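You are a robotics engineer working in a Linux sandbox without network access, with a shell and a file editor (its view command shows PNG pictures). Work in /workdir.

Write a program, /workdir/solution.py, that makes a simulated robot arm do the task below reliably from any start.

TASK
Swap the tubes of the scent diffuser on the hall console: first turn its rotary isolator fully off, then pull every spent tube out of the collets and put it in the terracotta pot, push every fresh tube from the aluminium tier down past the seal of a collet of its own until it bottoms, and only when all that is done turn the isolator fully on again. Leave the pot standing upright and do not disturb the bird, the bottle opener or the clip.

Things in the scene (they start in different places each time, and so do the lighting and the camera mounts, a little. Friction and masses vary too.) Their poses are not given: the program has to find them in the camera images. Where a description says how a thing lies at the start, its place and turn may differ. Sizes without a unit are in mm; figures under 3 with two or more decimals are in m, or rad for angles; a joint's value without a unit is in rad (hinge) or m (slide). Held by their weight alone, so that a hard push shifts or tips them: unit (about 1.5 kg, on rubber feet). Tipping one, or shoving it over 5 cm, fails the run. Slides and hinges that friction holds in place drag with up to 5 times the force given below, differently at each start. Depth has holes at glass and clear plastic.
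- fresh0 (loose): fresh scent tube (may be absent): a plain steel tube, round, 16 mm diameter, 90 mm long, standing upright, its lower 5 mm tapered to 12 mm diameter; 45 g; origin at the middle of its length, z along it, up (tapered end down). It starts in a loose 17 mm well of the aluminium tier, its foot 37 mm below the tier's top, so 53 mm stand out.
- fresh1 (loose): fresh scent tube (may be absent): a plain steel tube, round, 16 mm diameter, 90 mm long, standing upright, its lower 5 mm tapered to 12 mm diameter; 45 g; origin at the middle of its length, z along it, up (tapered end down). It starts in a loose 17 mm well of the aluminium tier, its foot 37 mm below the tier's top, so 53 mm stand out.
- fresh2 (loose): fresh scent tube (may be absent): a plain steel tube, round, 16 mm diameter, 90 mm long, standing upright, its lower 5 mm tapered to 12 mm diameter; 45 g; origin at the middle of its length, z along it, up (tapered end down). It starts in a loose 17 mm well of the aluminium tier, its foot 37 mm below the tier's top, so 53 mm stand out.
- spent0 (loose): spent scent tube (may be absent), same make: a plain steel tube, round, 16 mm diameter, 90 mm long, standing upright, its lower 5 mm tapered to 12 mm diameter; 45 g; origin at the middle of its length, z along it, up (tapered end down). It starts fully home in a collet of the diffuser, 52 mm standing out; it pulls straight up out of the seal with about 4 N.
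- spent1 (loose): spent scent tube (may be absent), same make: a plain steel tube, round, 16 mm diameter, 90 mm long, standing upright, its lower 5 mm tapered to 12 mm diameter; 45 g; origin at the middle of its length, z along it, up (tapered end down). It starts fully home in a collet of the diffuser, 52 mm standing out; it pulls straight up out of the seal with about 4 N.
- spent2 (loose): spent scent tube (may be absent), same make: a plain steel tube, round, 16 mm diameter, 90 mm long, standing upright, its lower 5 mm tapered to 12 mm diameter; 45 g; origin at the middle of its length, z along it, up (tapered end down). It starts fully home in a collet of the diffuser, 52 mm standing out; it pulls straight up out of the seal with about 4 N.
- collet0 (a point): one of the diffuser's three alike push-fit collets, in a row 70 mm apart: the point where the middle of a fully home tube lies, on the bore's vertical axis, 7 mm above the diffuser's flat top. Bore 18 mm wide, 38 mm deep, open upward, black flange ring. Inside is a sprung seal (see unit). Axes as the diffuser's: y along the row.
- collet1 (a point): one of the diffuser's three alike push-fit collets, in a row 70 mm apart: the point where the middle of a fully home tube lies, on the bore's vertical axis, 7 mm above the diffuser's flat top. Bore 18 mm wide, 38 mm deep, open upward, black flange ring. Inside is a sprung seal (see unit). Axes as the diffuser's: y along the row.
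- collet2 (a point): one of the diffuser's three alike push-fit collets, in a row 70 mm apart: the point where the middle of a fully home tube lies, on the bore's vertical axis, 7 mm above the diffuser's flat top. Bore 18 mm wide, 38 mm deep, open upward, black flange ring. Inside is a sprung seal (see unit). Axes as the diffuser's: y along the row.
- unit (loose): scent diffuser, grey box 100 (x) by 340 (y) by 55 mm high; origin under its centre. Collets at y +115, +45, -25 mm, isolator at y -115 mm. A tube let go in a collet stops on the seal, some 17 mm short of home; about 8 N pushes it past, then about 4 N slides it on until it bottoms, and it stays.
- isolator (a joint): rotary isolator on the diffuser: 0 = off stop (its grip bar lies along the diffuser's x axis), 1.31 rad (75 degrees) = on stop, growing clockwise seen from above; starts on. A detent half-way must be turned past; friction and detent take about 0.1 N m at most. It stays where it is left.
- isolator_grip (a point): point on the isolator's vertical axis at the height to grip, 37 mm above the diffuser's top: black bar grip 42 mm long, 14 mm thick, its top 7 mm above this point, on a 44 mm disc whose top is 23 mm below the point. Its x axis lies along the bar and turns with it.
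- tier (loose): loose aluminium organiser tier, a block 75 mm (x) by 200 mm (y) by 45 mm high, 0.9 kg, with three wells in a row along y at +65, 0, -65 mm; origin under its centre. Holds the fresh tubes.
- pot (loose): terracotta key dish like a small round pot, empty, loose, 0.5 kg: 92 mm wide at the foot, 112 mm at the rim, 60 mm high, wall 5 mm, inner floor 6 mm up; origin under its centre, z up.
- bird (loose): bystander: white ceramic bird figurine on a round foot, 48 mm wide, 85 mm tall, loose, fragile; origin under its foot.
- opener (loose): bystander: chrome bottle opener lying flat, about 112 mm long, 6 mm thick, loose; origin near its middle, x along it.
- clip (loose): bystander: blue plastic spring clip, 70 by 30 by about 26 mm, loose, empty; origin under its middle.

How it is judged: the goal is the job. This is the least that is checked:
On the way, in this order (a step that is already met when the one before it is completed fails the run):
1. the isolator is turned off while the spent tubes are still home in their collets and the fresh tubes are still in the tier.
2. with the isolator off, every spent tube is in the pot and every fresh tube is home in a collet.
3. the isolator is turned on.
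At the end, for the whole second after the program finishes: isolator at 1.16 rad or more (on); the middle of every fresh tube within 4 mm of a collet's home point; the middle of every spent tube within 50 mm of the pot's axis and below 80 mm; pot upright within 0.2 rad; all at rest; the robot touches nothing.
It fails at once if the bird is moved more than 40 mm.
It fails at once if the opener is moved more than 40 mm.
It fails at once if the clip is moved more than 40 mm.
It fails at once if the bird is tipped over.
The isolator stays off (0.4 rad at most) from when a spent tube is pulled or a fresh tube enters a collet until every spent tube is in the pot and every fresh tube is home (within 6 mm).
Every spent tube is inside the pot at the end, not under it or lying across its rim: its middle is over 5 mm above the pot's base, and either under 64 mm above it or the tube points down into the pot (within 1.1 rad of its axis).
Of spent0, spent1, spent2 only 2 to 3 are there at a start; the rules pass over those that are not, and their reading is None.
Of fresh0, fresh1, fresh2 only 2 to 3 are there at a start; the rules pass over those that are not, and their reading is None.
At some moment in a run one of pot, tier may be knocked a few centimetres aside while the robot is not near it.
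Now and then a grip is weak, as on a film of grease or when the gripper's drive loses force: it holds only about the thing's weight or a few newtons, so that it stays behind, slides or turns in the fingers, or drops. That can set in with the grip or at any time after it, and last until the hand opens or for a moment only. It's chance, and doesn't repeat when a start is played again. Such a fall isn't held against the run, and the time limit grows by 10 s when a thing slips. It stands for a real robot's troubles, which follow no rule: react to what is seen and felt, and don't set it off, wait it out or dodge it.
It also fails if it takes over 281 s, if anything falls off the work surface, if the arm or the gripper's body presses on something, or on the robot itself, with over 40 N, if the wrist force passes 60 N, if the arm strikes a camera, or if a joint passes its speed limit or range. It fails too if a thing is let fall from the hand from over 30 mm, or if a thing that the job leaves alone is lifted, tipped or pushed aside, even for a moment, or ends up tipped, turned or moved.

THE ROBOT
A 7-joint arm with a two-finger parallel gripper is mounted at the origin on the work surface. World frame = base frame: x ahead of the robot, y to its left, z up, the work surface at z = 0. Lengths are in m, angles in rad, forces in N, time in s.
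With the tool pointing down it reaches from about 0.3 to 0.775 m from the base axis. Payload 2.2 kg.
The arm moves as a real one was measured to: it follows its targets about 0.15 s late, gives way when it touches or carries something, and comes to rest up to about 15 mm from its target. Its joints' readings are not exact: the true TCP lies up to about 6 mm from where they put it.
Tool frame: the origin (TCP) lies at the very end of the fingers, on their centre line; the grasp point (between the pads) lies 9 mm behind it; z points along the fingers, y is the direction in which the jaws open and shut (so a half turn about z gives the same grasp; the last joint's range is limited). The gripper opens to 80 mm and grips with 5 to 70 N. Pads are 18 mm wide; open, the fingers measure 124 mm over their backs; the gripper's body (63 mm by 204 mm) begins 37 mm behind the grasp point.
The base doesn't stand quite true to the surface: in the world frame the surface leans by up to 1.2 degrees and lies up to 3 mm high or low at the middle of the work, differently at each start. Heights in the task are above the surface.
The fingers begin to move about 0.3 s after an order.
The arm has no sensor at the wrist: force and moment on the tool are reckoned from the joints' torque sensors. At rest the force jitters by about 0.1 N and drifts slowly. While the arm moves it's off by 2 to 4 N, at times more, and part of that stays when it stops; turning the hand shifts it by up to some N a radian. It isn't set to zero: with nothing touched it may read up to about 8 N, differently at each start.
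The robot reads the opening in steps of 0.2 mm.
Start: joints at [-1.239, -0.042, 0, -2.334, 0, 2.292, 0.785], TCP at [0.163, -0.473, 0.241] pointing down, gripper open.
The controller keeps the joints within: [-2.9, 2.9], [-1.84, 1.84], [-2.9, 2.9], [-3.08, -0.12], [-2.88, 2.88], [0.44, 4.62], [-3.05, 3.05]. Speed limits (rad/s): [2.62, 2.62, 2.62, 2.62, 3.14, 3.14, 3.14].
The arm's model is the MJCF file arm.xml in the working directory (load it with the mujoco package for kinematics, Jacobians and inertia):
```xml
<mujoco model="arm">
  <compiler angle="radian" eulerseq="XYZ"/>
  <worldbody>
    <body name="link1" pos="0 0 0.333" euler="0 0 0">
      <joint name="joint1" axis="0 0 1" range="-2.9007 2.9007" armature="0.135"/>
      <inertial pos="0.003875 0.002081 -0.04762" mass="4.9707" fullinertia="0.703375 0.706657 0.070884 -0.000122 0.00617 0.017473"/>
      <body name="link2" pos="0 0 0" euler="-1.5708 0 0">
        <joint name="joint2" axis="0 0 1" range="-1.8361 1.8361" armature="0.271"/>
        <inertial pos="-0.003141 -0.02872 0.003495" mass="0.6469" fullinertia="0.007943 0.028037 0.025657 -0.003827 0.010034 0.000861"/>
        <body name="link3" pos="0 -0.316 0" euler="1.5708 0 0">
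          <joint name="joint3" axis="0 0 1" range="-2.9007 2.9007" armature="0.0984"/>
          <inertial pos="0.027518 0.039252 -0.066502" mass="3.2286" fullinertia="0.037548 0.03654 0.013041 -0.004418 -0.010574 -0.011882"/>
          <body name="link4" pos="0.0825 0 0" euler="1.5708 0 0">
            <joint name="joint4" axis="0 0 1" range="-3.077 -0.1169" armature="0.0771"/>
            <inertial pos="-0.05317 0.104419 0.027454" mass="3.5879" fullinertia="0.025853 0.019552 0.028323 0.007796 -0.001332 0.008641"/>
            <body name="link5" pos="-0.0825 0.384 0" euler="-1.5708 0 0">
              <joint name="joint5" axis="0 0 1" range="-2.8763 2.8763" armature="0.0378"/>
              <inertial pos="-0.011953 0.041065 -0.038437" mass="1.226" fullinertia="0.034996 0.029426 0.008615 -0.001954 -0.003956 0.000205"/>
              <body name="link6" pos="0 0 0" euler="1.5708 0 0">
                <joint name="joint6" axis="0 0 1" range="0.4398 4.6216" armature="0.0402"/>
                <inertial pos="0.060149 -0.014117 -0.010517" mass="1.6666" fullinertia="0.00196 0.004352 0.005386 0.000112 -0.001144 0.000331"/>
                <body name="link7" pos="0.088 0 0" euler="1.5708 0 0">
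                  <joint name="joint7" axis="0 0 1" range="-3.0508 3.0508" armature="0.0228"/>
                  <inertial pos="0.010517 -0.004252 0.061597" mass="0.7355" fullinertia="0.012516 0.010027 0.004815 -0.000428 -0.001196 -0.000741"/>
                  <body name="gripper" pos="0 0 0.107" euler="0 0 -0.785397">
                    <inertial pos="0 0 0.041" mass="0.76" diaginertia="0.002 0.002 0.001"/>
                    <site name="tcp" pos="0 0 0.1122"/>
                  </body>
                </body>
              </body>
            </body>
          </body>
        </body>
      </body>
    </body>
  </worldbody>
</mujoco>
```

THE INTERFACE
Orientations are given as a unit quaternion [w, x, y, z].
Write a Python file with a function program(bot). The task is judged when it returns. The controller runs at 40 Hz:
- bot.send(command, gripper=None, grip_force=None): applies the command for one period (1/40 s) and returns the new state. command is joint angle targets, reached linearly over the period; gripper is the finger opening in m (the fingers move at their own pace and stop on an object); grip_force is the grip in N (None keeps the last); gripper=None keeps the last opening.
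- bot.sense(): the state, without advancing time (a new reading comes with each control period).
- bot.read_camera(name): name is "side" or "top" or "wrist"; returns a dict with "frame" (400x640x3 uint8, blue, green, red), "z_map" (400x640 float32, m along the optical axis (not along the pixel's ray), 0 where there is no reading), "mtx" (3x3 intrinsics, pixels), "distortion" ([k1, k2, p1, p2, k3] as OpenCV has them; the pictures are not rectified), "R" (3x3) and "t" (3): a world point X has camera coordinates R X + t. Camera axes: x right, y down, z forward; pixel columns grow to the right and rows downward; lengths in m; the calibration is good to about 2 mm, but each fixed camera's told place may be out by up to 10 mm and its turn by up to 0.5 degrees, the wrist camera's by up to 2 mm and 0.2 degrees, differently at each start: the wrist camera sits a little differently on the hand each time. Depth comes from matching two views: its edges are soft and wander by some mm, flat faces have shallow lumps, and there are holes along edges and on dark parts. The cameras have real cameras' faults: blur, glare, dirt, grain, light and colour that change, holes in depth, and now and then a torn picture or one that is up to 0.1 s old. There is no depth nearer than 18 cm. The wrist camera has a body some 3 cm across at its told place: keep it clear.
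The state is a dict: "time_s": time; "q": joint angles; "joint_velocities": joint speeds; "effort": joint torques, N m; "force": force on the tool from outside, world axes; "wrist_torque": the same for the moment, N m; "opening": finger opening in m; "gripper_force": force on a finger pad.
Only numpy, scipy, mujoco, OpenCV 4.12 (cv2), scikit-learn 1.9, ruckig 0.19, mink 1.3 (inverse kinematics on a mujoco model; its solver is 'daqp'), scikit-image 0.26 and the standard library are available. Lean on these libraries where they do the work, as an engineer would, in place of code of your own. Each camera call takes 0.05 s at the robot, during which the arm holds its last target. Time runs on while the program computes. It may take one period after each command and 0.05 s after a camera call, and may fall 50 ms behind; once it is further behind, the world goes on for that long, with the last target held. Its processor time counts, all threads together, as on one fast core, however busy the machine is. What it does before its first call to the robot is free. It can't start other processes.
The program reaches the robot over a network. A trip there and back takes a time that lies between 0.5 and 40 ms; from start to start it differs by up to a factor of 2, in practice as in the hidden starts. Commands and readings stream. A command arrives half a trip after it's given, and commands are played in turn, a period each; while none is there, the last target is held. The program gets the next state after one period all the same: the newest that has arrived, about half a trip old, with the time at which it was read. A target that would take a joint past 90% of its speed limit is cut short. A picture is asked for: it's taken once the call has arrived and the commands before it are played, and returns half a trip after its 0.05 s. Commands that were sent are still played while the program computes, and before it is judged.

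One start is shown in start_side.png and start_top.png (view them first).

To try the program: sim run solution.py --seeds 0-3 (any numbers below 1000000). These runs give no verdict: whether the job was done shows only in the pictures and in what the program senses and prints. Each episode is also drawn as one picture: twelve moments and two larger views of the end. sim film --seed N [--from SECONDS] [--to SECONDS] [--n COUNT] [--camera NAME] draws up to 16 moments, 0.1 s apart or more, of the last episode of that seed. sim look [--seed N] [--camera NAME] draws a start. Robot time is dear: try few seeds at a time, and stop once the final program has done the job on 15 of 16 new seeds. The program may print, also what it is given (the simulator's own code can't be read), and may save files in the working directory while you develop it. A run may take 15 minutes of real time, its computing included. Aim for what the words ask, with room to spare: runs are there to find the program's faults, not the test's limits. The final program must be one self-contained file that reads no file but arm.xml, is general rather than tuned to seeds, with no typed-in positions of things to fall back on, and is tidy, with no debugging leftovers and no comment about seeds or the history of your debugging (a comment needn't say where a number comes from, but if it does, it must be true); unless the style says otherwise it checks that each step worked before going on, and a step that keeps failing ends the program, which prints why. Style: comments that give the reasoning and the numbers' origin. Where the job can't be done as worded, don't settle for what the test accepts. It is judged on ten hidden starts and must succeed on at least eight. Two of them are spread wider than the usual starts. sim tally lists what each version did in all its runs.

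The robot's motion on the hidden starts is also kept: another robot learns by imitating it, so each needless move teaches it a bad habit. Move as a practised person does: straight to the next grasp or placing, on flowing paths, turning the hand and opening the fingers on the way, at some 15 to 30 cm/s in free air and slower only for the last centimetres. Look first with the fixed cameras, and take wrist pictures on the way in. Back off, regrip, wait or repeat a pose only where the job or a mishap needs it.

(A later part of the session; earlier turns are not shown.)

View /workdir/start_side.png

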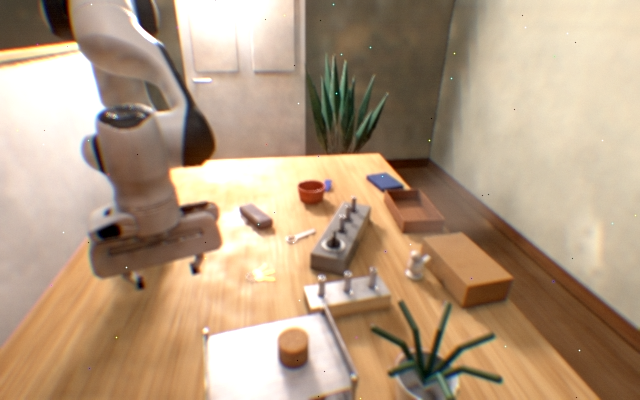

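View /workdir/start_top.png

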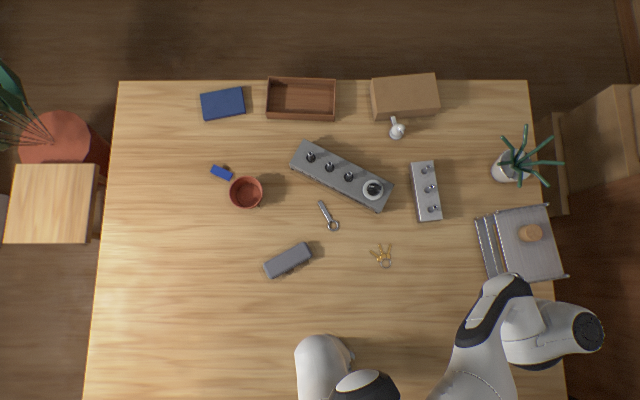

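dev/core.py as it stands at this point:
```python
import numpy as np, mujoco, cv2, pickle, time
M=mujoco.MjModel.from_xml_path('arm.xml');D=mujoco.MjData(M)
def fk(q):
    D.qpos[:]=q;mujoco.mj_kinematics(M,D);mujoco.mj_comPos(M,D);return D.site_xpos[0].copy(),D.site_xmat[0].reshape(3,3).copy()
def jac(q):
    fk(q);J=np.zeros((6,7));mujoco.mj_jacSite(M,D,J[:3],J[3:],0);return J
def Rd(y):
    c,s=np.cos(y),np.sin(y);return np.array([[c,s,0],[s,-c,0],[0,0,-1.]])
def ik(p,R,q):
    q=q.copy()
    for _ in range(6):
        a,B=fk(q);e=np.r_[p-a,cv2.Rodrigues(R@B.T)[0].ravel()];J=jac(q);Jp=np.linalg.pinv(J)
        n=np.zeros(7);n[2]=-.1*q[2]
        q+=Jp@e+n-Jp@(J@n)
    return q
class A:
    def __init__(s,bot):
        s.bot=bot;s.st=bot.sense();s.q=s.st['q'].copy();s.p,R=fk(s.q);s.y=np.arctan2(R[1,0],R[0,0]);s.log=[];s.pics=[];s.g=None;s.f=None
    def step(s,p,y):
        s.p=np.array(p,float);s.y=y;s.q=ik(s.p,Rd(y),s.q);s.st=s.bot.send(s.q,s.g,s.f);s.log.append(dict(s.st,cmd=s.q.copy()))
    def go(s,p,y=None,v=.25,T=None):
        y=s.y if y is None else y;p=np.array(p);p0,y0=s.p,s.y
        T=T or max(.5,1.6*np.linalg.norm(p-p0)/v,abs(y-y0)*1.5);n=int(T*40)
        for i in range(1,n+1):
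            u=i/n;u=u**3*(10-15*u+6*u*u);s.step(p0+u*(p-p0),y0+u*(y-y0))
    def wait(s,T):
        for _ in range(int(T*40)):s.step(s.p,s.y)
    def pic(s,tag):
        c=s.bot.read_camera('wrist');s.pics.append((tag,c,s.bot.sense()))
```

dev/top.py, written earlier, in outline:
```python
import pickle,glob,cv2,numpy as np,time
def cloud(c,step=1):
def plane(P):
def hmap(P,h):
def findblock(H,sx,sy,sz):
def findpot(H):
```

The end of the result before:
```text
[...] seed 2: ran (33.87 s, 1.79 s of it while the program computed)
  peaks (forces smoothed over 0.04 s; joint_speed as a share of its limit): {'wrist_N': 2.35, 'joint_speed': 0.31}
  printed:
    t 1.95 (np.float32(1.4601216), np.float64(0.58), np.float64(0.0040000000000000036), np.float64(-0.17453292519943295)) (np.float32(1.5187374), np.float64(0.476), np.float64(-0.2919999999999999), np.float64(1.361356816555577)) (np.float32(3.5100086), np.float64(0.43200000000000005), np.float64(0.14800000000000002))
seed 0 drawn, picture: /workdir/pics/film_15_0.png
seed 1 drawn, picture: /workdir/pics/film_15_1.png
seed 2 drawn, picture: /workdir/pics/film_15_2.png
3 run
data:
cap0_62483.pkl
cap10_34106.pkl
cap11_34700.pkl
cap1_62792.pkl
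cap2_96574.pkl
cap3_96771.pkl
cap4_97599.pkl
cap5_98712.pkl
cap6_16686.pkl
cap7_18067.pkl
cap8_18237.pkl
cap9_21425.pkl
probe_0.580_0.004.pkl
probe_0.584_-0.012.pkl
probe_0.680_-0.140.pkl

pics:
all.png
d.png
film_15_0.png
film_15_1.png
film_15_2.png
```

```bash
cd /workdir; python -c "import matplotlib; print(matplotlib.__version__)"; cat > dev/v2.py <<'E'
import sys;sys.path.insert(0,'dev')
from core import *;from top import *
d=pickle.load(open('data/probe_0.680_-0.140.pkl','rb'))
cv2.imwrite('pics/a.png',np.vstack([np.hstack([c['frame'] for _,c,_ in d['pics'][i:i+3]]) for i in(0,3,6)]))
def hm(c):
    z=c['z_map'];P,_=cloud(c);h=np.zeros(z.shape);h[z>0]=P[:,2]
    h=cv2.applyColorMap(np.clip((h+.02)/.14*255,0,255).astype(np.uint8),cv2.COLORMAP_TURBO);h[z==0]=0;return h
cv2.imwrite('pics/b.png',np.vstack([np.hstack([hm(c) for _,c,_ in d['pics'][i:i+3]]) for i in(0,3,6)]))
np.set_printoptions(precision=4,suppress=True,linewidth=200)
for tag,c,s in d['pics']:
    p,R=fk(s['q']);print(tag,R.T@(-c['R'].T@c['t']-p),cv2.Rodrigues(c['R']@R)[0].ravel())
for s in d['log'][::8]:
    p,R=fk(s['q']);pc,Rc=fk(s['cmd']);print(round(s['time_s'],2),(pc*1000).round(1),((p-pc)*1000).round(1),(cv2.Rodrigues(R@Rc.T)[0].ravel()*1000).round(0),s['force'].round(1),((s['q']-s['cmd'])*1000).round(0))
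E
python dev/v2.py
```

View /workdir/pics/a.png

View /workdir/pics/b.png

```text
('iso', 0.27) [ 0.0706 -0.0156 -0.0929] [ 0.2651  0.2656 -1.5549]
('iso', 0.2) [ 0.0706 -0.0156 -0.0929] [ 0.2651  0.2656 -1.5549]
('iso', 0.14) [ 0.0706 -0.0156 -0.0929] [ 0.2651  0.2656 -1.5549]
('unit', 0.2) [ 0.0706 -0.0156 -0.0929] [ 0.2651  0.2656 -1.5549]
('unit', 0.135) [ 0.0706 -0.0156 -0.0929] [ 0.2651  0.2656 -1.5549]
('pot', 0.21) [ 0.0706 -0.0156 -0.0929] [ 0.2651  0.2656 -1.5548]
('tier', 0.25) [ 0.0706 -0.0156 -0.0929] [ 0.2651  0.2657 -1.5549]
('tier', 0.19) [ 0.0706 -0.0156 -0.0929] [ 0.2651  0.2657 -1.5549]
('tier', 0.13) [ 0.0706 -0.0156 -0.093 ] [ 0.2651  0.2656 -1.5549]
1.49 [ 162.8 -472.6  239.1] [-0.  0. -0.] [4. 1. 0.] [ 3.1  2.6 -5.6] [-0.  2.  0.  3. -0. -6. -0.]
1.69 [ 163.  -472.5  239.1] [-0.3  0.  -0.6] [5. 2. 0.] [ 2.7  3.9 -6.7] [-0.  3. -0.  3. -0. -6. -1.]
1.89 [ 166.3 -471.   239.3] [-3.6 -1.3 -1.6] [6. 2. 2.] [ 4.   4.1 -6.9] [-6.  6. -2.  4. -0. -5. -9.]
2.09 [ 176.3 -466.6  240. ] [-11.6  -5.   -2.2] [ 6.  2. 11.] [ 0.6  4.1 -7.9] [-22.   9.  -3.   6.  -0.  -4. -36.]
2.29 [ 195.  -458.4  241.1] [-18.2  -8.9  -3.3] [ 6.  3. 29.] [-0.   4.4 -6.4] [-39.  13.  -1.   7.  -1.  -1. -69.]
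2.49 [ 223.1 -446.   242.9] [-24.4 -12.4  -5.1] [ 6.  3. 37.] [ 0.7  2.  -8.4] [-56.  14.   2.   3.  -1.   4. -92.]
2.69 [ 260.2 -429.6  245.2] [-31.  -14.5  -7.2] [ 5.  3. 44.] [-0.6  2.2 -6.7] [ -73.    7.    5.  -11.   -1.   12. -111.]
2.89 [ 304.8 -409.9  247.9] [-36.6 -15.8  -6.5] [-2. -0. 49.] [ 1.   3.4 -6.3] [ -86.  -13.    9.  -35.   -1.   24. -126.]
3.09 [ 355.  -387.8  251.1] [-41.3 -15.6  -3.6] [-14.  -9.  53.] [-0.2  3.9 -6.5] [ -92.  -44.   12.  -69.    0.   41. -134.]
3.29 [ 408.1 -364.4  254.4] [-43.7 -15.7  -3.3] [-21. -19.  56.] [ 1.1  2.9 -7.2] [ -93.  -66.   15. -101.    2.   63. -134.]
3.49 [ 461.3 -340.9  257.7] [-43.9 -14.8  -3.4] [-20. -25.  56.] [-0.2  4.2 -7. ] [ -89.  -81.   19. -125.    2.   75. -127.]
3.69 [ 512.  -318.6  260.8] [-42.2 -12.9  -3. ] [-16. -29.  54.] [ 1.1  3.2 -7.4] [ -81.  -92.   22. -143.    3.   84. -115.]
3.89 [ 557.4 -298.5  263.6] [-38.5 -10.4  -2.9] [-12. -31.  51.] [ 2.3  4.  -6. ] [ -71.  -97.   25. -154.    3.   90.  -99.]
4.09 [ 595.5 -281.7  266. ] [-33.   -7.8  -3. ] [ -7. -32.  47.] [ 2.1  4.8 -6.7] [ -61.  -94.   27. -155.    2.   92.  -83.]
4.29 [ 624.8 -268.8  267.8] [-26.2  -5.4  -3.1] [ -4. -30.  41.] [ 2.9  3.3 -6.4] [ -48.  -84.   25. -144.    1.   88.  -67.]
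4.49 [ 644.7 -260.   269. ] [-18.5  -3.1  -3.3] [ -1. -27.  36.] [ 3.8  2.4 -5.7] [ -36.  -67.   22. -120.    1.   78.  -52.]
4.69 [ 655.7 -255.2  269.7] [-10.8  -1.1  -3.4] [  0. -24.  30.] [ 3.3  3.8 -5.3] [-26. -46.  20. -87.   0.  63. -39.]
4.89 [ 659.7 -253.4  270. ] [-4.4  0.1 -3.5] [  1. -21.  26.] [ 2.7  4.8 -7. ] [-19. -26.  18. -55.   0.  48. -29.]
5.09 [ 660.  -253.3  270. ] [-1.1  0.2 -3.5] [  2. -18.  24.] [ 2.6  3.  -6. ] [-16. -13.  17. -34.   0.  37. -25.]
5.29 [ 660.  -253.3  270. ] [-0.8 -0.2 -3.3] [  2. -17.  23.] [ 1.7  2.4 -5.2] [-16. -11.  17. -30.  -0.  34. -24.]
5.49 [ 660.  -253.3  270. ] [-0.8 -0.2 -3.2] [  2. -17.  23.] [ 2.2  2.6 -5.8] [-16. -11.  17. -30.  -0.  34. -24.]
5.69 [ 660.  -253.3  270. ] [-0.8 -0.3 -3.2] [  2. -17.  23.] [ 2.   2.5 -6. ] [-16. -11.  17. -30.  -0.  34. -24.]
5.97 [ 660.  -253.3  269.4] [-0.8 -0.2 -2.6] [  2. -17.  23.] [ 2.1  2.5 -5.9] [-16. -11.  17. -29.  -0.  32. -24.]
6.17 [ 660.  -253.3  235. ] [-1.  -0.2 29.7] [  3. -14.  23.] [ 4.3  3.7 -4. ] [-16. -37.  17.  16.  -0. -40. -24.]
6.37 [ 660.  -253.3  200.6] [-4.3  1.2 27.4] [17. 17. 22.] [ 4.4  3.9 -5.3] [-16. -30.  16.  29.  -0. -81. -24.]
6.57 [ 660.  -253.3  200. ] [ -2.2   0.3 -11.5] [19. 22. 22.] [ 2.8  3.8 -8.5] [-16.  24.  16.  15.  -0. -19. -24.]
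6.77 [ 660.  -253.3  200. ] [-0.3 -0.3 -6.2] [15. 12. 22.] [ 1.9  2.8 -8. ] [-15.  18.  16.  16.  -0. -16. -24.]
6.97 [ 660.  -253.3  200. ] [ 0.1 -0.4 -4.2] [14. 10. 22.] [ 2.   4.4 -7. ] [-15.  15.  16.  16.  -0. -16. -24.]
7.17 [ 660.  -253.3  200. ] [ 0.1 -0.4 -4.2] [14. 10. 22.] [ 2.1  4.9 -6.6] [-15.  15.  16.  16.  -0. -16. -24.]
7.43 [ 660.  -253.3  190.2] [ 0.1 -0.4  5.6] [14. 10. 22.] [ 3.5  3.7 -7.4] [-15.   3.  16.  24.  -0. -35. -24.]
7.63 [ 660.  -253.3  149.8] [-2.7  0.7 36. ] [17. 18. 22.] [ 2.7  4.5 -3.5] [-15. -43.  16.  31.  -0. -97. -24.]
7.83 [ 660.  -253.3  140. ] [-4.8  1.6  1.7] [20. 23. 21.] [ 3.8  4.9 -5.9] [-15.  -2.  16.   8.  -0. -38. -24.]
8.03 [ 660.  -253.3  140. ] [-2.7  0.6 -9.6] [17. 16. 21.] [ 3.9  4.1 -6.2] [-15.  18.  15.   9.  -0. -13. -24.]
8.23 [ 660.  -253.3  140. ] [-0.7 -0.  -5. ] [14.  9. 21.] [ 2.2  2.8 -5.6] [-15.  13.  16.  12.   0. -13. -24.]
8.43 [ 660.  -253.3  140. ] [-0.7 -0.1 -4.9] [14.  9. 21.] [ 2.   2.7 -5.5] [-15.  13.  16.  12.  -0. -13. -24.]
8.71 [ 660.  -253.2  140. ] [-0.7 -0.1 -5. ] [14.  9. 21.] [ 2.4  3.3 -6.2] [-15.  13.  15.  12.   0. -13. -24.]
8.91 [ 660.5 -250.5  141. ] [-1.1 -2.6 -6. ] [14.  9. -1.] [ 2.7  3.1 -6.3] [-17.  16.  13.  15.   2. -13.  -6.]
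9.11 [ 662.4 -240.   145.1] [-1.6 -9.6 -9.8] [ 14.  10. -83.] [ 2.9  1.7 -7.9] [-21.  28.   7.  25.   7. -10.  63.]
9.31 [ 665.9 -220.2  152.6] [  0.6 -17.3 -13.2] [  11.    5. -173.] [ 1.6  1.8 -7.2] [-25.  43.   0.  39.  12.  -4. 141.]
9.51 [ 670.6 -193.2  162.9] [  4.4 -23.6 -14.9] [   9.   -5. -238.] [ 2.1  1.3 -7.2] [-31.  54.  -2.  51.  13.   7. 197.]
9.71 [ 675.9 -163.1  174.3] [  6.4 -24.8 -15.9] [  10.  -14. -267.] [-1.   2.7 -6.9] [-35.  54.   2.  44.  11.  22. 226.]
9.91 [ 680.9 -135.   185. ] [  6.8 -21.6 -14.4] [  11.  -16. -256.] [-0.7  3.2 -5.1] [-36.  46.   6.  33.   9.  28. 220.]
10.11 [ 684.7 -113.1  193.4] [  7.1 -15.4 -11.6] [  10.  -17. -208.] [-4.2  3.3 -5.6] [-32.  36.  12.  25.   6.  28. 182.]
10.31 [ 687.  -100.2  198.3] [ 7.6 -7.6 -9. ] [  10.  -17. -135.] [-4.2  1.2 -5.3] [-26.  29.  18.  20.   1.  26. 122.]
10.51 [687.8 -95.9 199.9] [ 7.9 -1.2 -6.7] [  9. -18. -62.] [-5.   2.1 -5.9] [-21.  24.  23.  18.  -2.  23.  61.]
10.71 [687.8 -95.7 200. ] [ 8.   0.3 -6. ] [  6. -17. -23.] [-4.1  0.7 -5.4] [-16.  23.  20.  18.  -4.  22.  26.]
10.91 [687.8 -95.7 200. ] [ 7.8 -0.5 -6. ] [  5. -17. -17.] [-4.4  2.1 -5.5] [-16.  23.  19.  18.  -4.  21.  18.]
11.11 [687.8 -95.7 200. ] [ 7.9 -0.4 -6. ] [  5. -17. -15.] [-5.2  1.4 -7. ] [-16.  23.  18.  18.  -4.  21.  17.]
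11.31 [687.8 -95.7 200. ] [ 7.9 -0.3 -6. ] [  5. -17. -15.] [-5.7  1.4 -7.5] [-15.  23.  18.  18.  -4.  21.  17.]
11.57 [687.8 -95.7 196.2] [ 7.9 -0.4 -2.3] [  4. -17. -15.] [-5.7  1.4 -7.5] [-15.  18.  18.  20.  -4.  14.  17.]
11.78 [687.8 -95.7 155.6] [ 4.4  0.1 33.5] [  6.  -7. -15.] [-2.4  2.4 -4.5] [-15. -35.  18.  33.  -4. -62.  17.]
11.97 [687.8 -95.7 135. ] [-4.6  1.3 14.8] [ 10.  22. -16.] [-5.7  0.5 -5.7] [-15. -24.  18.   6.  -4. -54.  17.]
12.18 [687.8 -95.7 135. ] [ -3.4   0.9 -10.9] [ 10.  20. -16.] [-5.   1.6 -9.1] [-15.  18.  17.   4.  -4.  -8.  17.]
12.38 [687.8 -95.7 135. ] [ 0.1  0.6 -5.1] [  9.   9. -16.] [-5.5  1.8 -4.2] [-15.  13.  17.  11.  -4.  -7.  17.]
12.57 [687.8 -95.7 135. ] [ 0.2  0.6 -4.7] [  8.   8. -16.] [-4.6  1.7 -7. ] [-15.  13.  17.  11.  -4.  -7.  17.]
12.78 [687.8 -95.7 135. ] [ 0.2  0.6 -4.7] [  8.   8. -16.] [-4.   2.7 -7. ] [-15.  13.  17.  11.  -4.  -7.  17.]
13.05 [688.  -95.7 135. ] [ 0.   0.6 -4.7] [  8.   8. -16.] [-3.5  1.5 -6.4] [-15.  12.  17.  10.  -4.  -7.  17.]
13.25 [689.  -95.7 135. ] [-1.   0.6 -4.7] [  8.   8. -16.] [-4.1  1.5 -6.5] [-15.   9.  17.   4.  -4.  -5.  17.]
13.45 [691.  -95.7 135. ] [-2.9  0.7 -4.7] [  8.   8. -15.] [-5.8  2.  -6.2] [-15.   3.  17.  -6.  -4.  -0.  16.]
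13.65 [693.4 -95.7 135. ] [-4.3  0.9 -3.6] [  8.   6. -15.] [-5.1 -0.5 -8.4] [-15.  -4.  17. -16.  -4.   5.  16.]
13.85 [695.7 -95.7 135. ] [-5.1  1.  -2. ] [  8.   2. -15.] [-5.   2.3 -5.4] [-15. -11.  17. -24.  -4.  10.  15.]
14.05 [697.2 -95.7 135. ] [-5.   1.  -1.1] [  7.  -1. -14.] [-5.5  3.2 -6.6] [-15. -14.  17. -27.  -4.  14.  15.]
14.25 [697.8 -95.7 135. ] [-3.8  1.  -1.6] [  7.  -3. -14.] [-5.5  2.3 -5.8] [-15. -11.  17. -24.  -4.  15.  15.]
14.45 [697.8 -95.7 135. ] [-3.   0.9 -1.9] [  7.  -4. -14.] [-5.4  0.6 -6.2] [-15.  -8.  17. -20.  -4.  15.  15.]
14.65 [697.8 -95.7 135. ] [-2.8  0.9 -1.8] [  7.  -4. -14.] [-5.4  0.3 -6.7] [-15.  -8.  17. -20.  -4.  15.  15.]
14.85 [697.6 -95.7 135. ] [-2.6  0.9 -1.8] [  7.  -4. -14.] [-5.4  0.3 -6.6] [-15.  -7.  17. -19.  -4.  15.  15.]
15.05 [696.6 -95.7 135. ] [-1.6  0.9 -1.8] [  7.  -4. -14.] [-5.3  0.4 -6.6] [-15.  -4.  17. -13.  -4.  12.  15.]
15.25 [694.6 -95.7 135. ] [ 0.3  0.8 -1.8] [  7.  -4. -14.] [-5.3  0.4 -6.2] [-14.   2.  17.  -3.  -4.   8.  16.]
15.45 [692.2 -95.7 135. ] [ 2.8  0.6 -1.8] [  7.  -4. -14.] [-5.4  0.5 -7. ] [-14.   9.  17.  10.  -4.   2.  16.]
15.65 [689.9 -95.7 135. ] [ 4.7  0.3 -2.1] [  6.  -3. -15.] [-3.2  0.9 -7.5] [-13.  16.  16.  21.  -4.  -3.  16.]
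15.85 [688.4 -95.7 135. ] [ 4.9  0.3 -3.6] [  7.  -0. -15.] [-6.3  1.7 -5.9] [-13.  21.  16.  26.  -4.  -6.  17.]
16.05 [687.8 -95.7 135. ] [ 4.7  0.2 -4.4] [  7.   2. -15.] [-4.8  2.9 -5.9] [-13.  22.  16.  27.  -4.  -7.  17.]
16.25 [687.8 -95.7 135. ] [ 4.6  0.2 -4.6] [  7.   2. -15.] [-4.5  2.9 -5.7] [-13.  22.  15.  27.  -4.  -7.  17.]
16.45 [687.8 -95.7 135. ] [ 4.6  0.2 -4.6] [  7.   2. -15.] [-4.7  2.9 -5.8] [-13.  22.  15.  27.  -4.  -7.  17.]
16.65 [687.8 -95.5 135. ] [ 4.6  0.  -4.6] [  7.   2. -15.] [-4.7  3.  -5.7] [-13.  22.  15.  27.  -4.  -8.  17.]
16.85 [687.8 -94.5 135. ] [ 4.6 -1.  -4.6] [  7.   2. -15.] [-4.8  3.2 -5.5] [-15.  23.  15.  27.  -4.  -8.  15.]
17.05 [687.8 -92.5 135. ] [ 4.6 -2.  -4.7] [  7.   3. -14.] [-3.9  2.2 -4.3] [-16.  24.  15.  29.  -4.  -8.  12.]
17.25 [687.8 -90.1 135. ] [ 4.7 -2.1 -4.9] [  7.   3. -10.] [-5.3  0.4 -6.8] [-16.  25.  15.  30.  -4.  -9.   9.]
17.45 [687.8 -87.8 135. ] [ 4.9 -2.  -5.1] [ 7.  3. -7.] [-5.9 -2.2 -6.9] [-16.  26.  15.  31.  -4. -10.   5.]
17.65 [687.8 -86.3 135. ] [ 5.  -1.4 -5.2] [ 7.  4. -4.] [-5.8 -0.7 -9.4] [-15.  26.  15.  31.  -4. -10.   3.]
17.85 [687.8 -85.7 135. ] [ 5.1 -0.7 -5.3] [ 7.  4. -2.] [-5.8  2.9 -7. ] [-14.  26.  15.  32.  -4. -10.   3.]
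18.05 [687.8 -85.7 135. ] [ 5.1 -0.4 -5.4] [ 7.  4. -2.] [-4.2  1.7 -6. ] [-14.  26.  15.  32.  -4. -10.   3.]
18.25 [687.8 -85.7 135. ] [ 5.1 -0.4 -5.4] [ 7.  4. -2.] [-4.6  1.5 -6. ] [-14.  26.  15.  32.  -4. -10.   3.]
18.45 [687.8 -85.9 135. ] [ 5.1 -0.2 -5.4] [ 7.  4. -2.] [-4.5  1.1 -6. ] [-14.  26.  16.  31.  -4. -10.   3.]
18.65 [687.8 -86.9 135. ] [ 5.1  0.8 -5.4] [ 7.  4. -2.] [-4.4  1.7 -6.2] [-12.  26.  16.  31.  -4. -10.   4.]
18.85 [687.8 -88.9 135. ] [ 4.9  1.6 -5.4] [ 6.  4. -3.] [-3.9  0.5 -6.6] [-10.  25.  14.  29.  -4.  -9.   7.]
19.05 [687.8 -91.3 135. ] [ 4.7  2.1 -5.4] [ 4.  5. -5.] [-1.9  0.6 -6.9] [-6. 24. 11. 28. -4. -9. 11.]
19.25 [687.8 -93.6 135. ] [ 4.4  2.1 -5.4] [ 2.  5. -8.] [-3.6  3.6 -6.1] [-3. 23.  8. 26. -4. -8. 14.]
19.45 [687.8 -95.1 135. ] [ 4.1  1.7 -5.4] [  0.   5. -10.] [-3.9  2.3 -6.8] [-1. 23.  5. 25. -4. -8. 16.]
19.65 [687.8 -95.7 135. ] [ 3.9  1.1 -5.4] [ -1.   5. -12.] [-3.   4.4 -4.6] [ 0. 22.  3. 25. -4. -7. 17.]
19.85 [687.8 -95.7 135. ] [ 3.9  0.8 -5.4] [ -1.   5. -12.] [-3.5  3.5 -4.8] [ 0. 22.  2. 25. -4. -7. 17.]
20.05 [687.8 -95.7 135. ] [ 3.9  0.8 -5.4] [ -1.   5. -12.] [-3.6  3.7 -4.8] [ 0. 22.  2. 25. -4. -7. 17.]
20.25 [687.8 -95.7 135.2] [ 3.9  0.8 -5.6] [ -1.   5. -12.] [-3.5  3.8 -4.8] [ 0. 23.  2. 25. -4. -7. 17.]
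20.45 [687.8 -95.7 136.2] [ 3.9  0.8 -6.6] [ -1.   5. -12.] [-3.3  3.5 -4.8] [ 0. 24.  2. 25. -4. -5. 17.]
20.65 [687.8 -95.7 138.2] [ 4.1  0.8 -8. ] [ -1.   4. -12.] [-2.5  2.9 -6.5] [ 0. 26.  2. 24. -4. -2. 17.]
20.85 [687.8 -95.7 140.6] [ 4.7  0.7 -8.2] [ -2.   1. -12.] [-4.6  1.3 -5.8] [ 0. 27.  2. 24. -4.  2. 17.]
21.05 [687.8 -95.7 142.9] [ 5.4  0.6 -8. ] [ -2.  -2. -12.] [-5.5  1.4 -7.2] [ 0. 27.  2. 23. -4.  6. 17.]
21.25 [687.8 -95.7 144.4] [ 6.   0.5 -7.4] [ -3.  -5. -12.] [-4.7  1.8 -5.5] [ 0. 26.  2. 23. -4.  9. 17.]
21.45 [687.8 -95.7 145. ] [ 6.4  0.5 -6.6] [ -3.  -7. -12.] [-4.7  3.9 -7.2] [ 0. 25.  2. 23. -4. 10. 17.]
21.65 [687.8 -95.7 145. ] [ 6.5  0.5 -6.4] [ -3.  -8. -12.] [-4.   3.4 -8.4] [ 0. 25.  2. 23. -4. 10. 17.]
21.85 [687.8 -95.7 145. ] [ 6.5  0.5 -6.4] [ -3.  -8. -12.] [-3.9  3.6 -8.2] [ 0. 25.  2. 23. -4. 10. 17.]
22.05 [687.8 -95.7 144.8] [ 6.5  0.5 -6.2] [ -3.  -8. -12.] [-4.4  3.7 -8. ] [ 0. 24.  2. 23. -4. 10. 17.]
22.25 [687.8 -95.7 143.8] [ 6.5  0.5 -5.1] [ -3.  -8. -12.] [-4.4  3.5 -8.4] [ 0. 23.  2. 23. -4.  8. 17.]
22.45 [687.8 -95.7 141.8] [ 6.4  0.5 -3.3] [ -3.  -7. -12.] [-3.8  3.6 -7.5] [ 0. 20.  2. 23. -4.  4. 17.]
22.65 [687.8 -95.7 139.4] [ 5.2  0.7 -2.1] [ -2.  -4. -12.] [-4.   0.9 -7.7] [ 0. 16.  2. 21. -4.  0. 17.]
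22.85 [687.8 -95.7 137.1] [ 3.9  0.8 -1.4] [ -2.  -1. -12.] [-4.1  2.8 -5.5] [ 0. 13.  2. 18. -4. -4. 17.]
23.05 [687.8 -95.7 135.6] [ 2.7  1.  -1.2] [ -2.   2. -12.] [-4.5 -0.6 -4.9] [ 0. 10.  2. 15. -4. -6. 17.]
23.25 [687.8 -95.7 135. ] [ 1.9  1.1 -1.5] [ -1.   4. -12.] [-5.   1.8 -5.6] [ 0.  9.  2. 13. -4. -7. 17.]
23.45 [687.8 -95.7 135. ] [ 1.8  1.1 -1.6] [ -1.   4. -12.] [-4.6  2.1 -6. ] [ 0.  9.  2. 13. -4. -7. 17.]
23.65 [687.8 -95.7 135. ] [ 1.8  1.1 -1.6] [ -1.   4. -12.] [-4.6  1.6 -5.9] [ 0.  9.  2. 13. -4. -7. 17.]
23.85 [686.4 -94.2 135.4] [ 3.1 -0.3 -2.1] [ -1.   4. -13.] [-4.5  1.8 -6.1] [ -1.  15.   2.  21.  -4. -10.  16.]
24.05 [678.2 -85.6 137.9] [10.4 -8.7 -5.6] [ -1.   7. -19.] [-2.5  1.1 -8.3] [-11.  46.   1.  65.  -3. -26.  10.]
24.25 [660.  -66.5 143.4] [ 22.8 -19.2 -13.1] [  1.  18. -21.] [-2.9  1.8 -5.6] [-25. 100.   1. 138.  -2. -56.  -3.]
24.45 [631.8 -37.  152. ] [ 34.8 -26.  -15.9] [  4.  26. -10.] [-5.2  0.1 -9.3] [-38. 137.   2. 190.  -1. -79. -26.]
24.65 [596.    0.6 162.8] [ 42.4 -30.8 -17.2] [ 4. 32. -2.] [-4.1  0.6 -6.1] [-52. 154.   4. 205.  -0. -83. -48.]
24.85 [556.4  42.  174.8] [ 44.5 -31.2 -17.7] [ 3. 37. -1.] [-4.5 -0.1 -6.2] [-64. 155.   6. 192.  -0. -74. -57.]
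25.05 [517.7  82.5 186.5] [ 41.2 -28.6 -16.5] [-1. 39.  1.] [-4.9  1.4 -5.3] [-71. 140.   9. 160.  -2. -59. -62.]
25.25 [484.4 117.5 196.6] [ 33.7 -23.5 -14. ] [-6. 38.  5.] [-3.9 -0.3 -5.6] [-70. 115.  11. 120.  -4. -44. -61.]
25.45 [459.7 143.3 204. ] [ 23.9 -16.6 -10.8] [-10.  34.  11.] [-4.9  0.3 -6.9] [-60.  84.  14.  83.  -5. -34. -53.]
25.65 [445.4 158.3 208.4] [13.9 -8.7 -7.5] [-12.  28.  17.] [-4.3  0.3 -6.7] [-45.  55.  19.  53.  -5. -28. -39.]
25.85 [440.4 163.6 209.9] [ 5.6 -2.1 -4.8] [-12.  24.  22.] [-6.  -0.1 -6.8] [-30.  33.  23.  32.  -4. -25. -26.]
26.05 [440. 164. 210.] [ 2.   0.1 -3.7] [-12.  22.  24.] [-4.2  0.8 -3.7] [-22.  23.  21.  23.  -4. -25. -21.]
26.25 [440. 164. 210.] [ 2.1 -0.9 -3.8] [-12.  23.  22.] [-5.  -0.6 -6.6] [-20.  23.  18.  23.  -4. -25. -21.]
26.45 [440. 164. 210.] [ 2.1 -0.7 -3.8] [-12.  23.  22.] [-5.7 -1.1 -6.9] [-20.  23.  18.  23.  -4. -25. -21.]
26.65 [440. 164. 210.] [ 2.1 -0.7 -3.8] [-12.  23.  22.] [-6.  -1.4 -7. ] [-20.  23.  18.  23.  -4. -25. -21.]
26.92 [440.  163.9 210. ] [ 2.1 -0.6 -3.8] [-12.  23.  22.] [-6.  -1.5 -7.1] [-20.  23.  18.  23.  -4. -25. -21.]
27.12 [440.5 160.4 210.3] [ 1.7  2.7 -4.1] [-12.  23.  22.] [-5.5 -1.  -7.8] [-14.  26.  19.  25.  -4. -24. -14.]
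27.32 [442.1 147.5 211.5] [ 0.8 12.1 -5.5] [-12.  23.  14.] [-4.9  1.4 -7.5] [  9.  35.  16.  32.  -3. -22.  13.]
27.52 [445.4 122.3 213.9] [-0.2 24.7 -7.1] [-10.  23.  -8.] [-4.7  2.5 -5.3] [ 46.  44.   5.  37.  -3. -18.  61.]
27.72 [450.3  84.5 217.4] [-0.1 33.5 -8. ] [ -7.  20. -17.] [-5.1  2.2 -7. ] [ 71.  45.   0.  33.  -1. -10.  89.]
27.92 [456.6  36.2 221.8] [-0.1 40.3 -8.6] [ -3.  14. -20.] [-6.1  1.7 -6.9] [ 91.  36.  -4.  19.  -0.   3. 107.]
28.12 [463.8 -19.3 227. ] [-1.  44.4 -9.1] [  0.   4. -22.] [-5.8  2.9 -6.1] [105.  17.  -9.  -7.  -0.  20. 118.]
28.32 [471.3 -77.5 232.4] [-5.2 45.1 -9.5] [  1.  -7. -23.] [-4.2  1.5 -6.6] [107. -16. -14. -49.  -1.  40. 117.]
28.52 [ 478.6 -133.5  237.6] [-7.7 42.9 -4.6] [ -4. -28. -23.] [-5.7 -0.1 -8. ] [100. -54. -18. -85.  -3.  59. 107.]
28.72 [ 485.  -183.   242.1] [-8.8 37.3 -3. ] [-10. -32. -22.] [-3.3  0.8 -7.7] [  87.  -67.  -23. -100.   -4.   66.   89.]
28.92 [ 490.1 -222.2  245.8] [-7.6 28.3 -3.4] [-15. -30. -21.] [-3.9  1.6 -7.4] [ 73. -60. -28. -95.  -5.  68.  69.]
29.12 [ 493.5 -249.1  248.2] [-5.7 18.3 -3.3] [-17. -26. -19.] [-5.2  2.  -4.9] [ 55. -46. -28. -78.  -5.  62.  49.]
29.32 [ 495.4 -263.4  249.6] [-3.4  8.9 -3.1] [-17. -22. -18.] [-5.1  2.2 -6.4] [ 37. -29. -24. -54.  -5.  53.  33.]
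29.52 [ 496.  -267.8  250. ] [-1.3  1.7 -3. ] [-16. -19. -16.] [-6.9  1.6 -5.5] [ 23. -13. -20. -32.  -4.  44.  22.]
29.72 [ 496. -268.  250.] [ 0.  -0.5 -3. ] [-15. -17. -15.] [-3.9  1.4 -8.1] [ 17.  -6. -17. -22.  -4.  39.  18.]
29.92 [ 496. -268.  250.] [ 0.3 -0.  -3. ] [-15. -17. -14.] [-5.6  3.  -6.8] [ 17.  -6. -16. -22.  -4.  38.  18.]
30.12 [ 496. -268.  250.] [ 0.3 -0.1 -3. ] [-15. -17. -14.] [-5.1  2.1 -6.7] [ 17.  -6. -16. -22.  -4.  38.  18.]
30.32 [ 496. -268.  250.] [ 0.3 -0.1 -3. ] [-15. -17. -15.] [-4.9  2.3 -6.2] [ 17.  -6. -16. -22.  -4.  38.  18.]
30.58 [ 496.  -268.   246.5] [ 0.3 -0.1  0.5] [-15. -17. -15.] [-4.7  2.2 -6.5] [ 17. -10. -16. -18.  -4.  29.  18.]
30.78 [ 496. -268.  209.] [-0.5  0.2 33.3] [-11.  -9. -14.] [-1.7  0.4 -3.8] [ 17. -57. -16.  15.  -4. -58.  18.]
30.98 [ 496. -268.  190.] [-4.1  2.  14.6] [  4.  20. -14.] [-4.5  0.9 -4.9] [ 17. -27. -16.  10.  -4. -57.  18.]
31.18 [ 496. -268.  190.] [-2.2  0.8 -9.5] [  5.  24. -14.] [-3.9  1.1 -7.4] [ 17.  20. -16.   6.  -4. -10.  18.]
31.38 [ 496. -268.  190.] [-0.3 -0.2 -5.2] [  1.  16. -14.] [-5.5  1.9 -6.9] [ 17.  14. -16.   9.  -4.  -9.  18.]
31.58 [ 496. -268.  190.] [-0.2 -0.2 -4.6] [  1.  15. -14.] [-5.9  1.  -7.1] [ 17.  13. -16.   9.  -4.  -9.  18.]
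31.78 [ 496. -268.  190.] [-0.2 -0.2 -4.6] [  1.  15. -14.] [-5.7  0.9 -6.8] [ 17.  13. -16.   9.  -4.  -9.  18.]
32.06 [ 496. -268.  171.] [-0.2 -0.2 14.4] [  1.  15. -14.] [-5.2  1.  -6.4] [ 17. -20. -16.  19.  -4. -52.  18.]
32.26 [ 496.  -268.   133.5] [-3.3  1.4 35.1] [  3.  20. -14.] [-4.6  1.  -3.6] [  17.  -68.  -16.   13.   -4. -101.   18.]
32.46 [ 496. -268.  130.] [-4.8  2.1 -3.2] [  4.  24. -13.] [-5.7  0.9 -7.3] [ 16.   2. -16.  -0.  -4. -21.  18.]
32.66 [ 496. -268.  130.] [-1.9  0.5 -7.4] [  0.  17. -13.] [-3.8 -0.6 -5.9] [ 16.  16. -16.   5.  -4.  -5.  18.]
32.86 [ 496. -268.  130.] [-0.2 -0.4 -5. ] [ -2.  13. -13.] [-7.9  1.2 -5.4] [ 16.  14. -16.   8.  -4.  -5.  18.]
33.06 [ 496. -268.  130.] [-0.2 -0.4 -5. ] [ -2.  13. -13.] [-7.8  1.2 -4.9] [ 16.  14. -16.   8.  -4.  -5.  18.]
Traceback (most recent call last):
  File "<string>", line 1, in <module>
    import matplotlib; print(matplotlib.__version__)
    ^^^^^^^^^^^^^^^^^
ModuleNotFoundError: No module named 'matplotlib'
```

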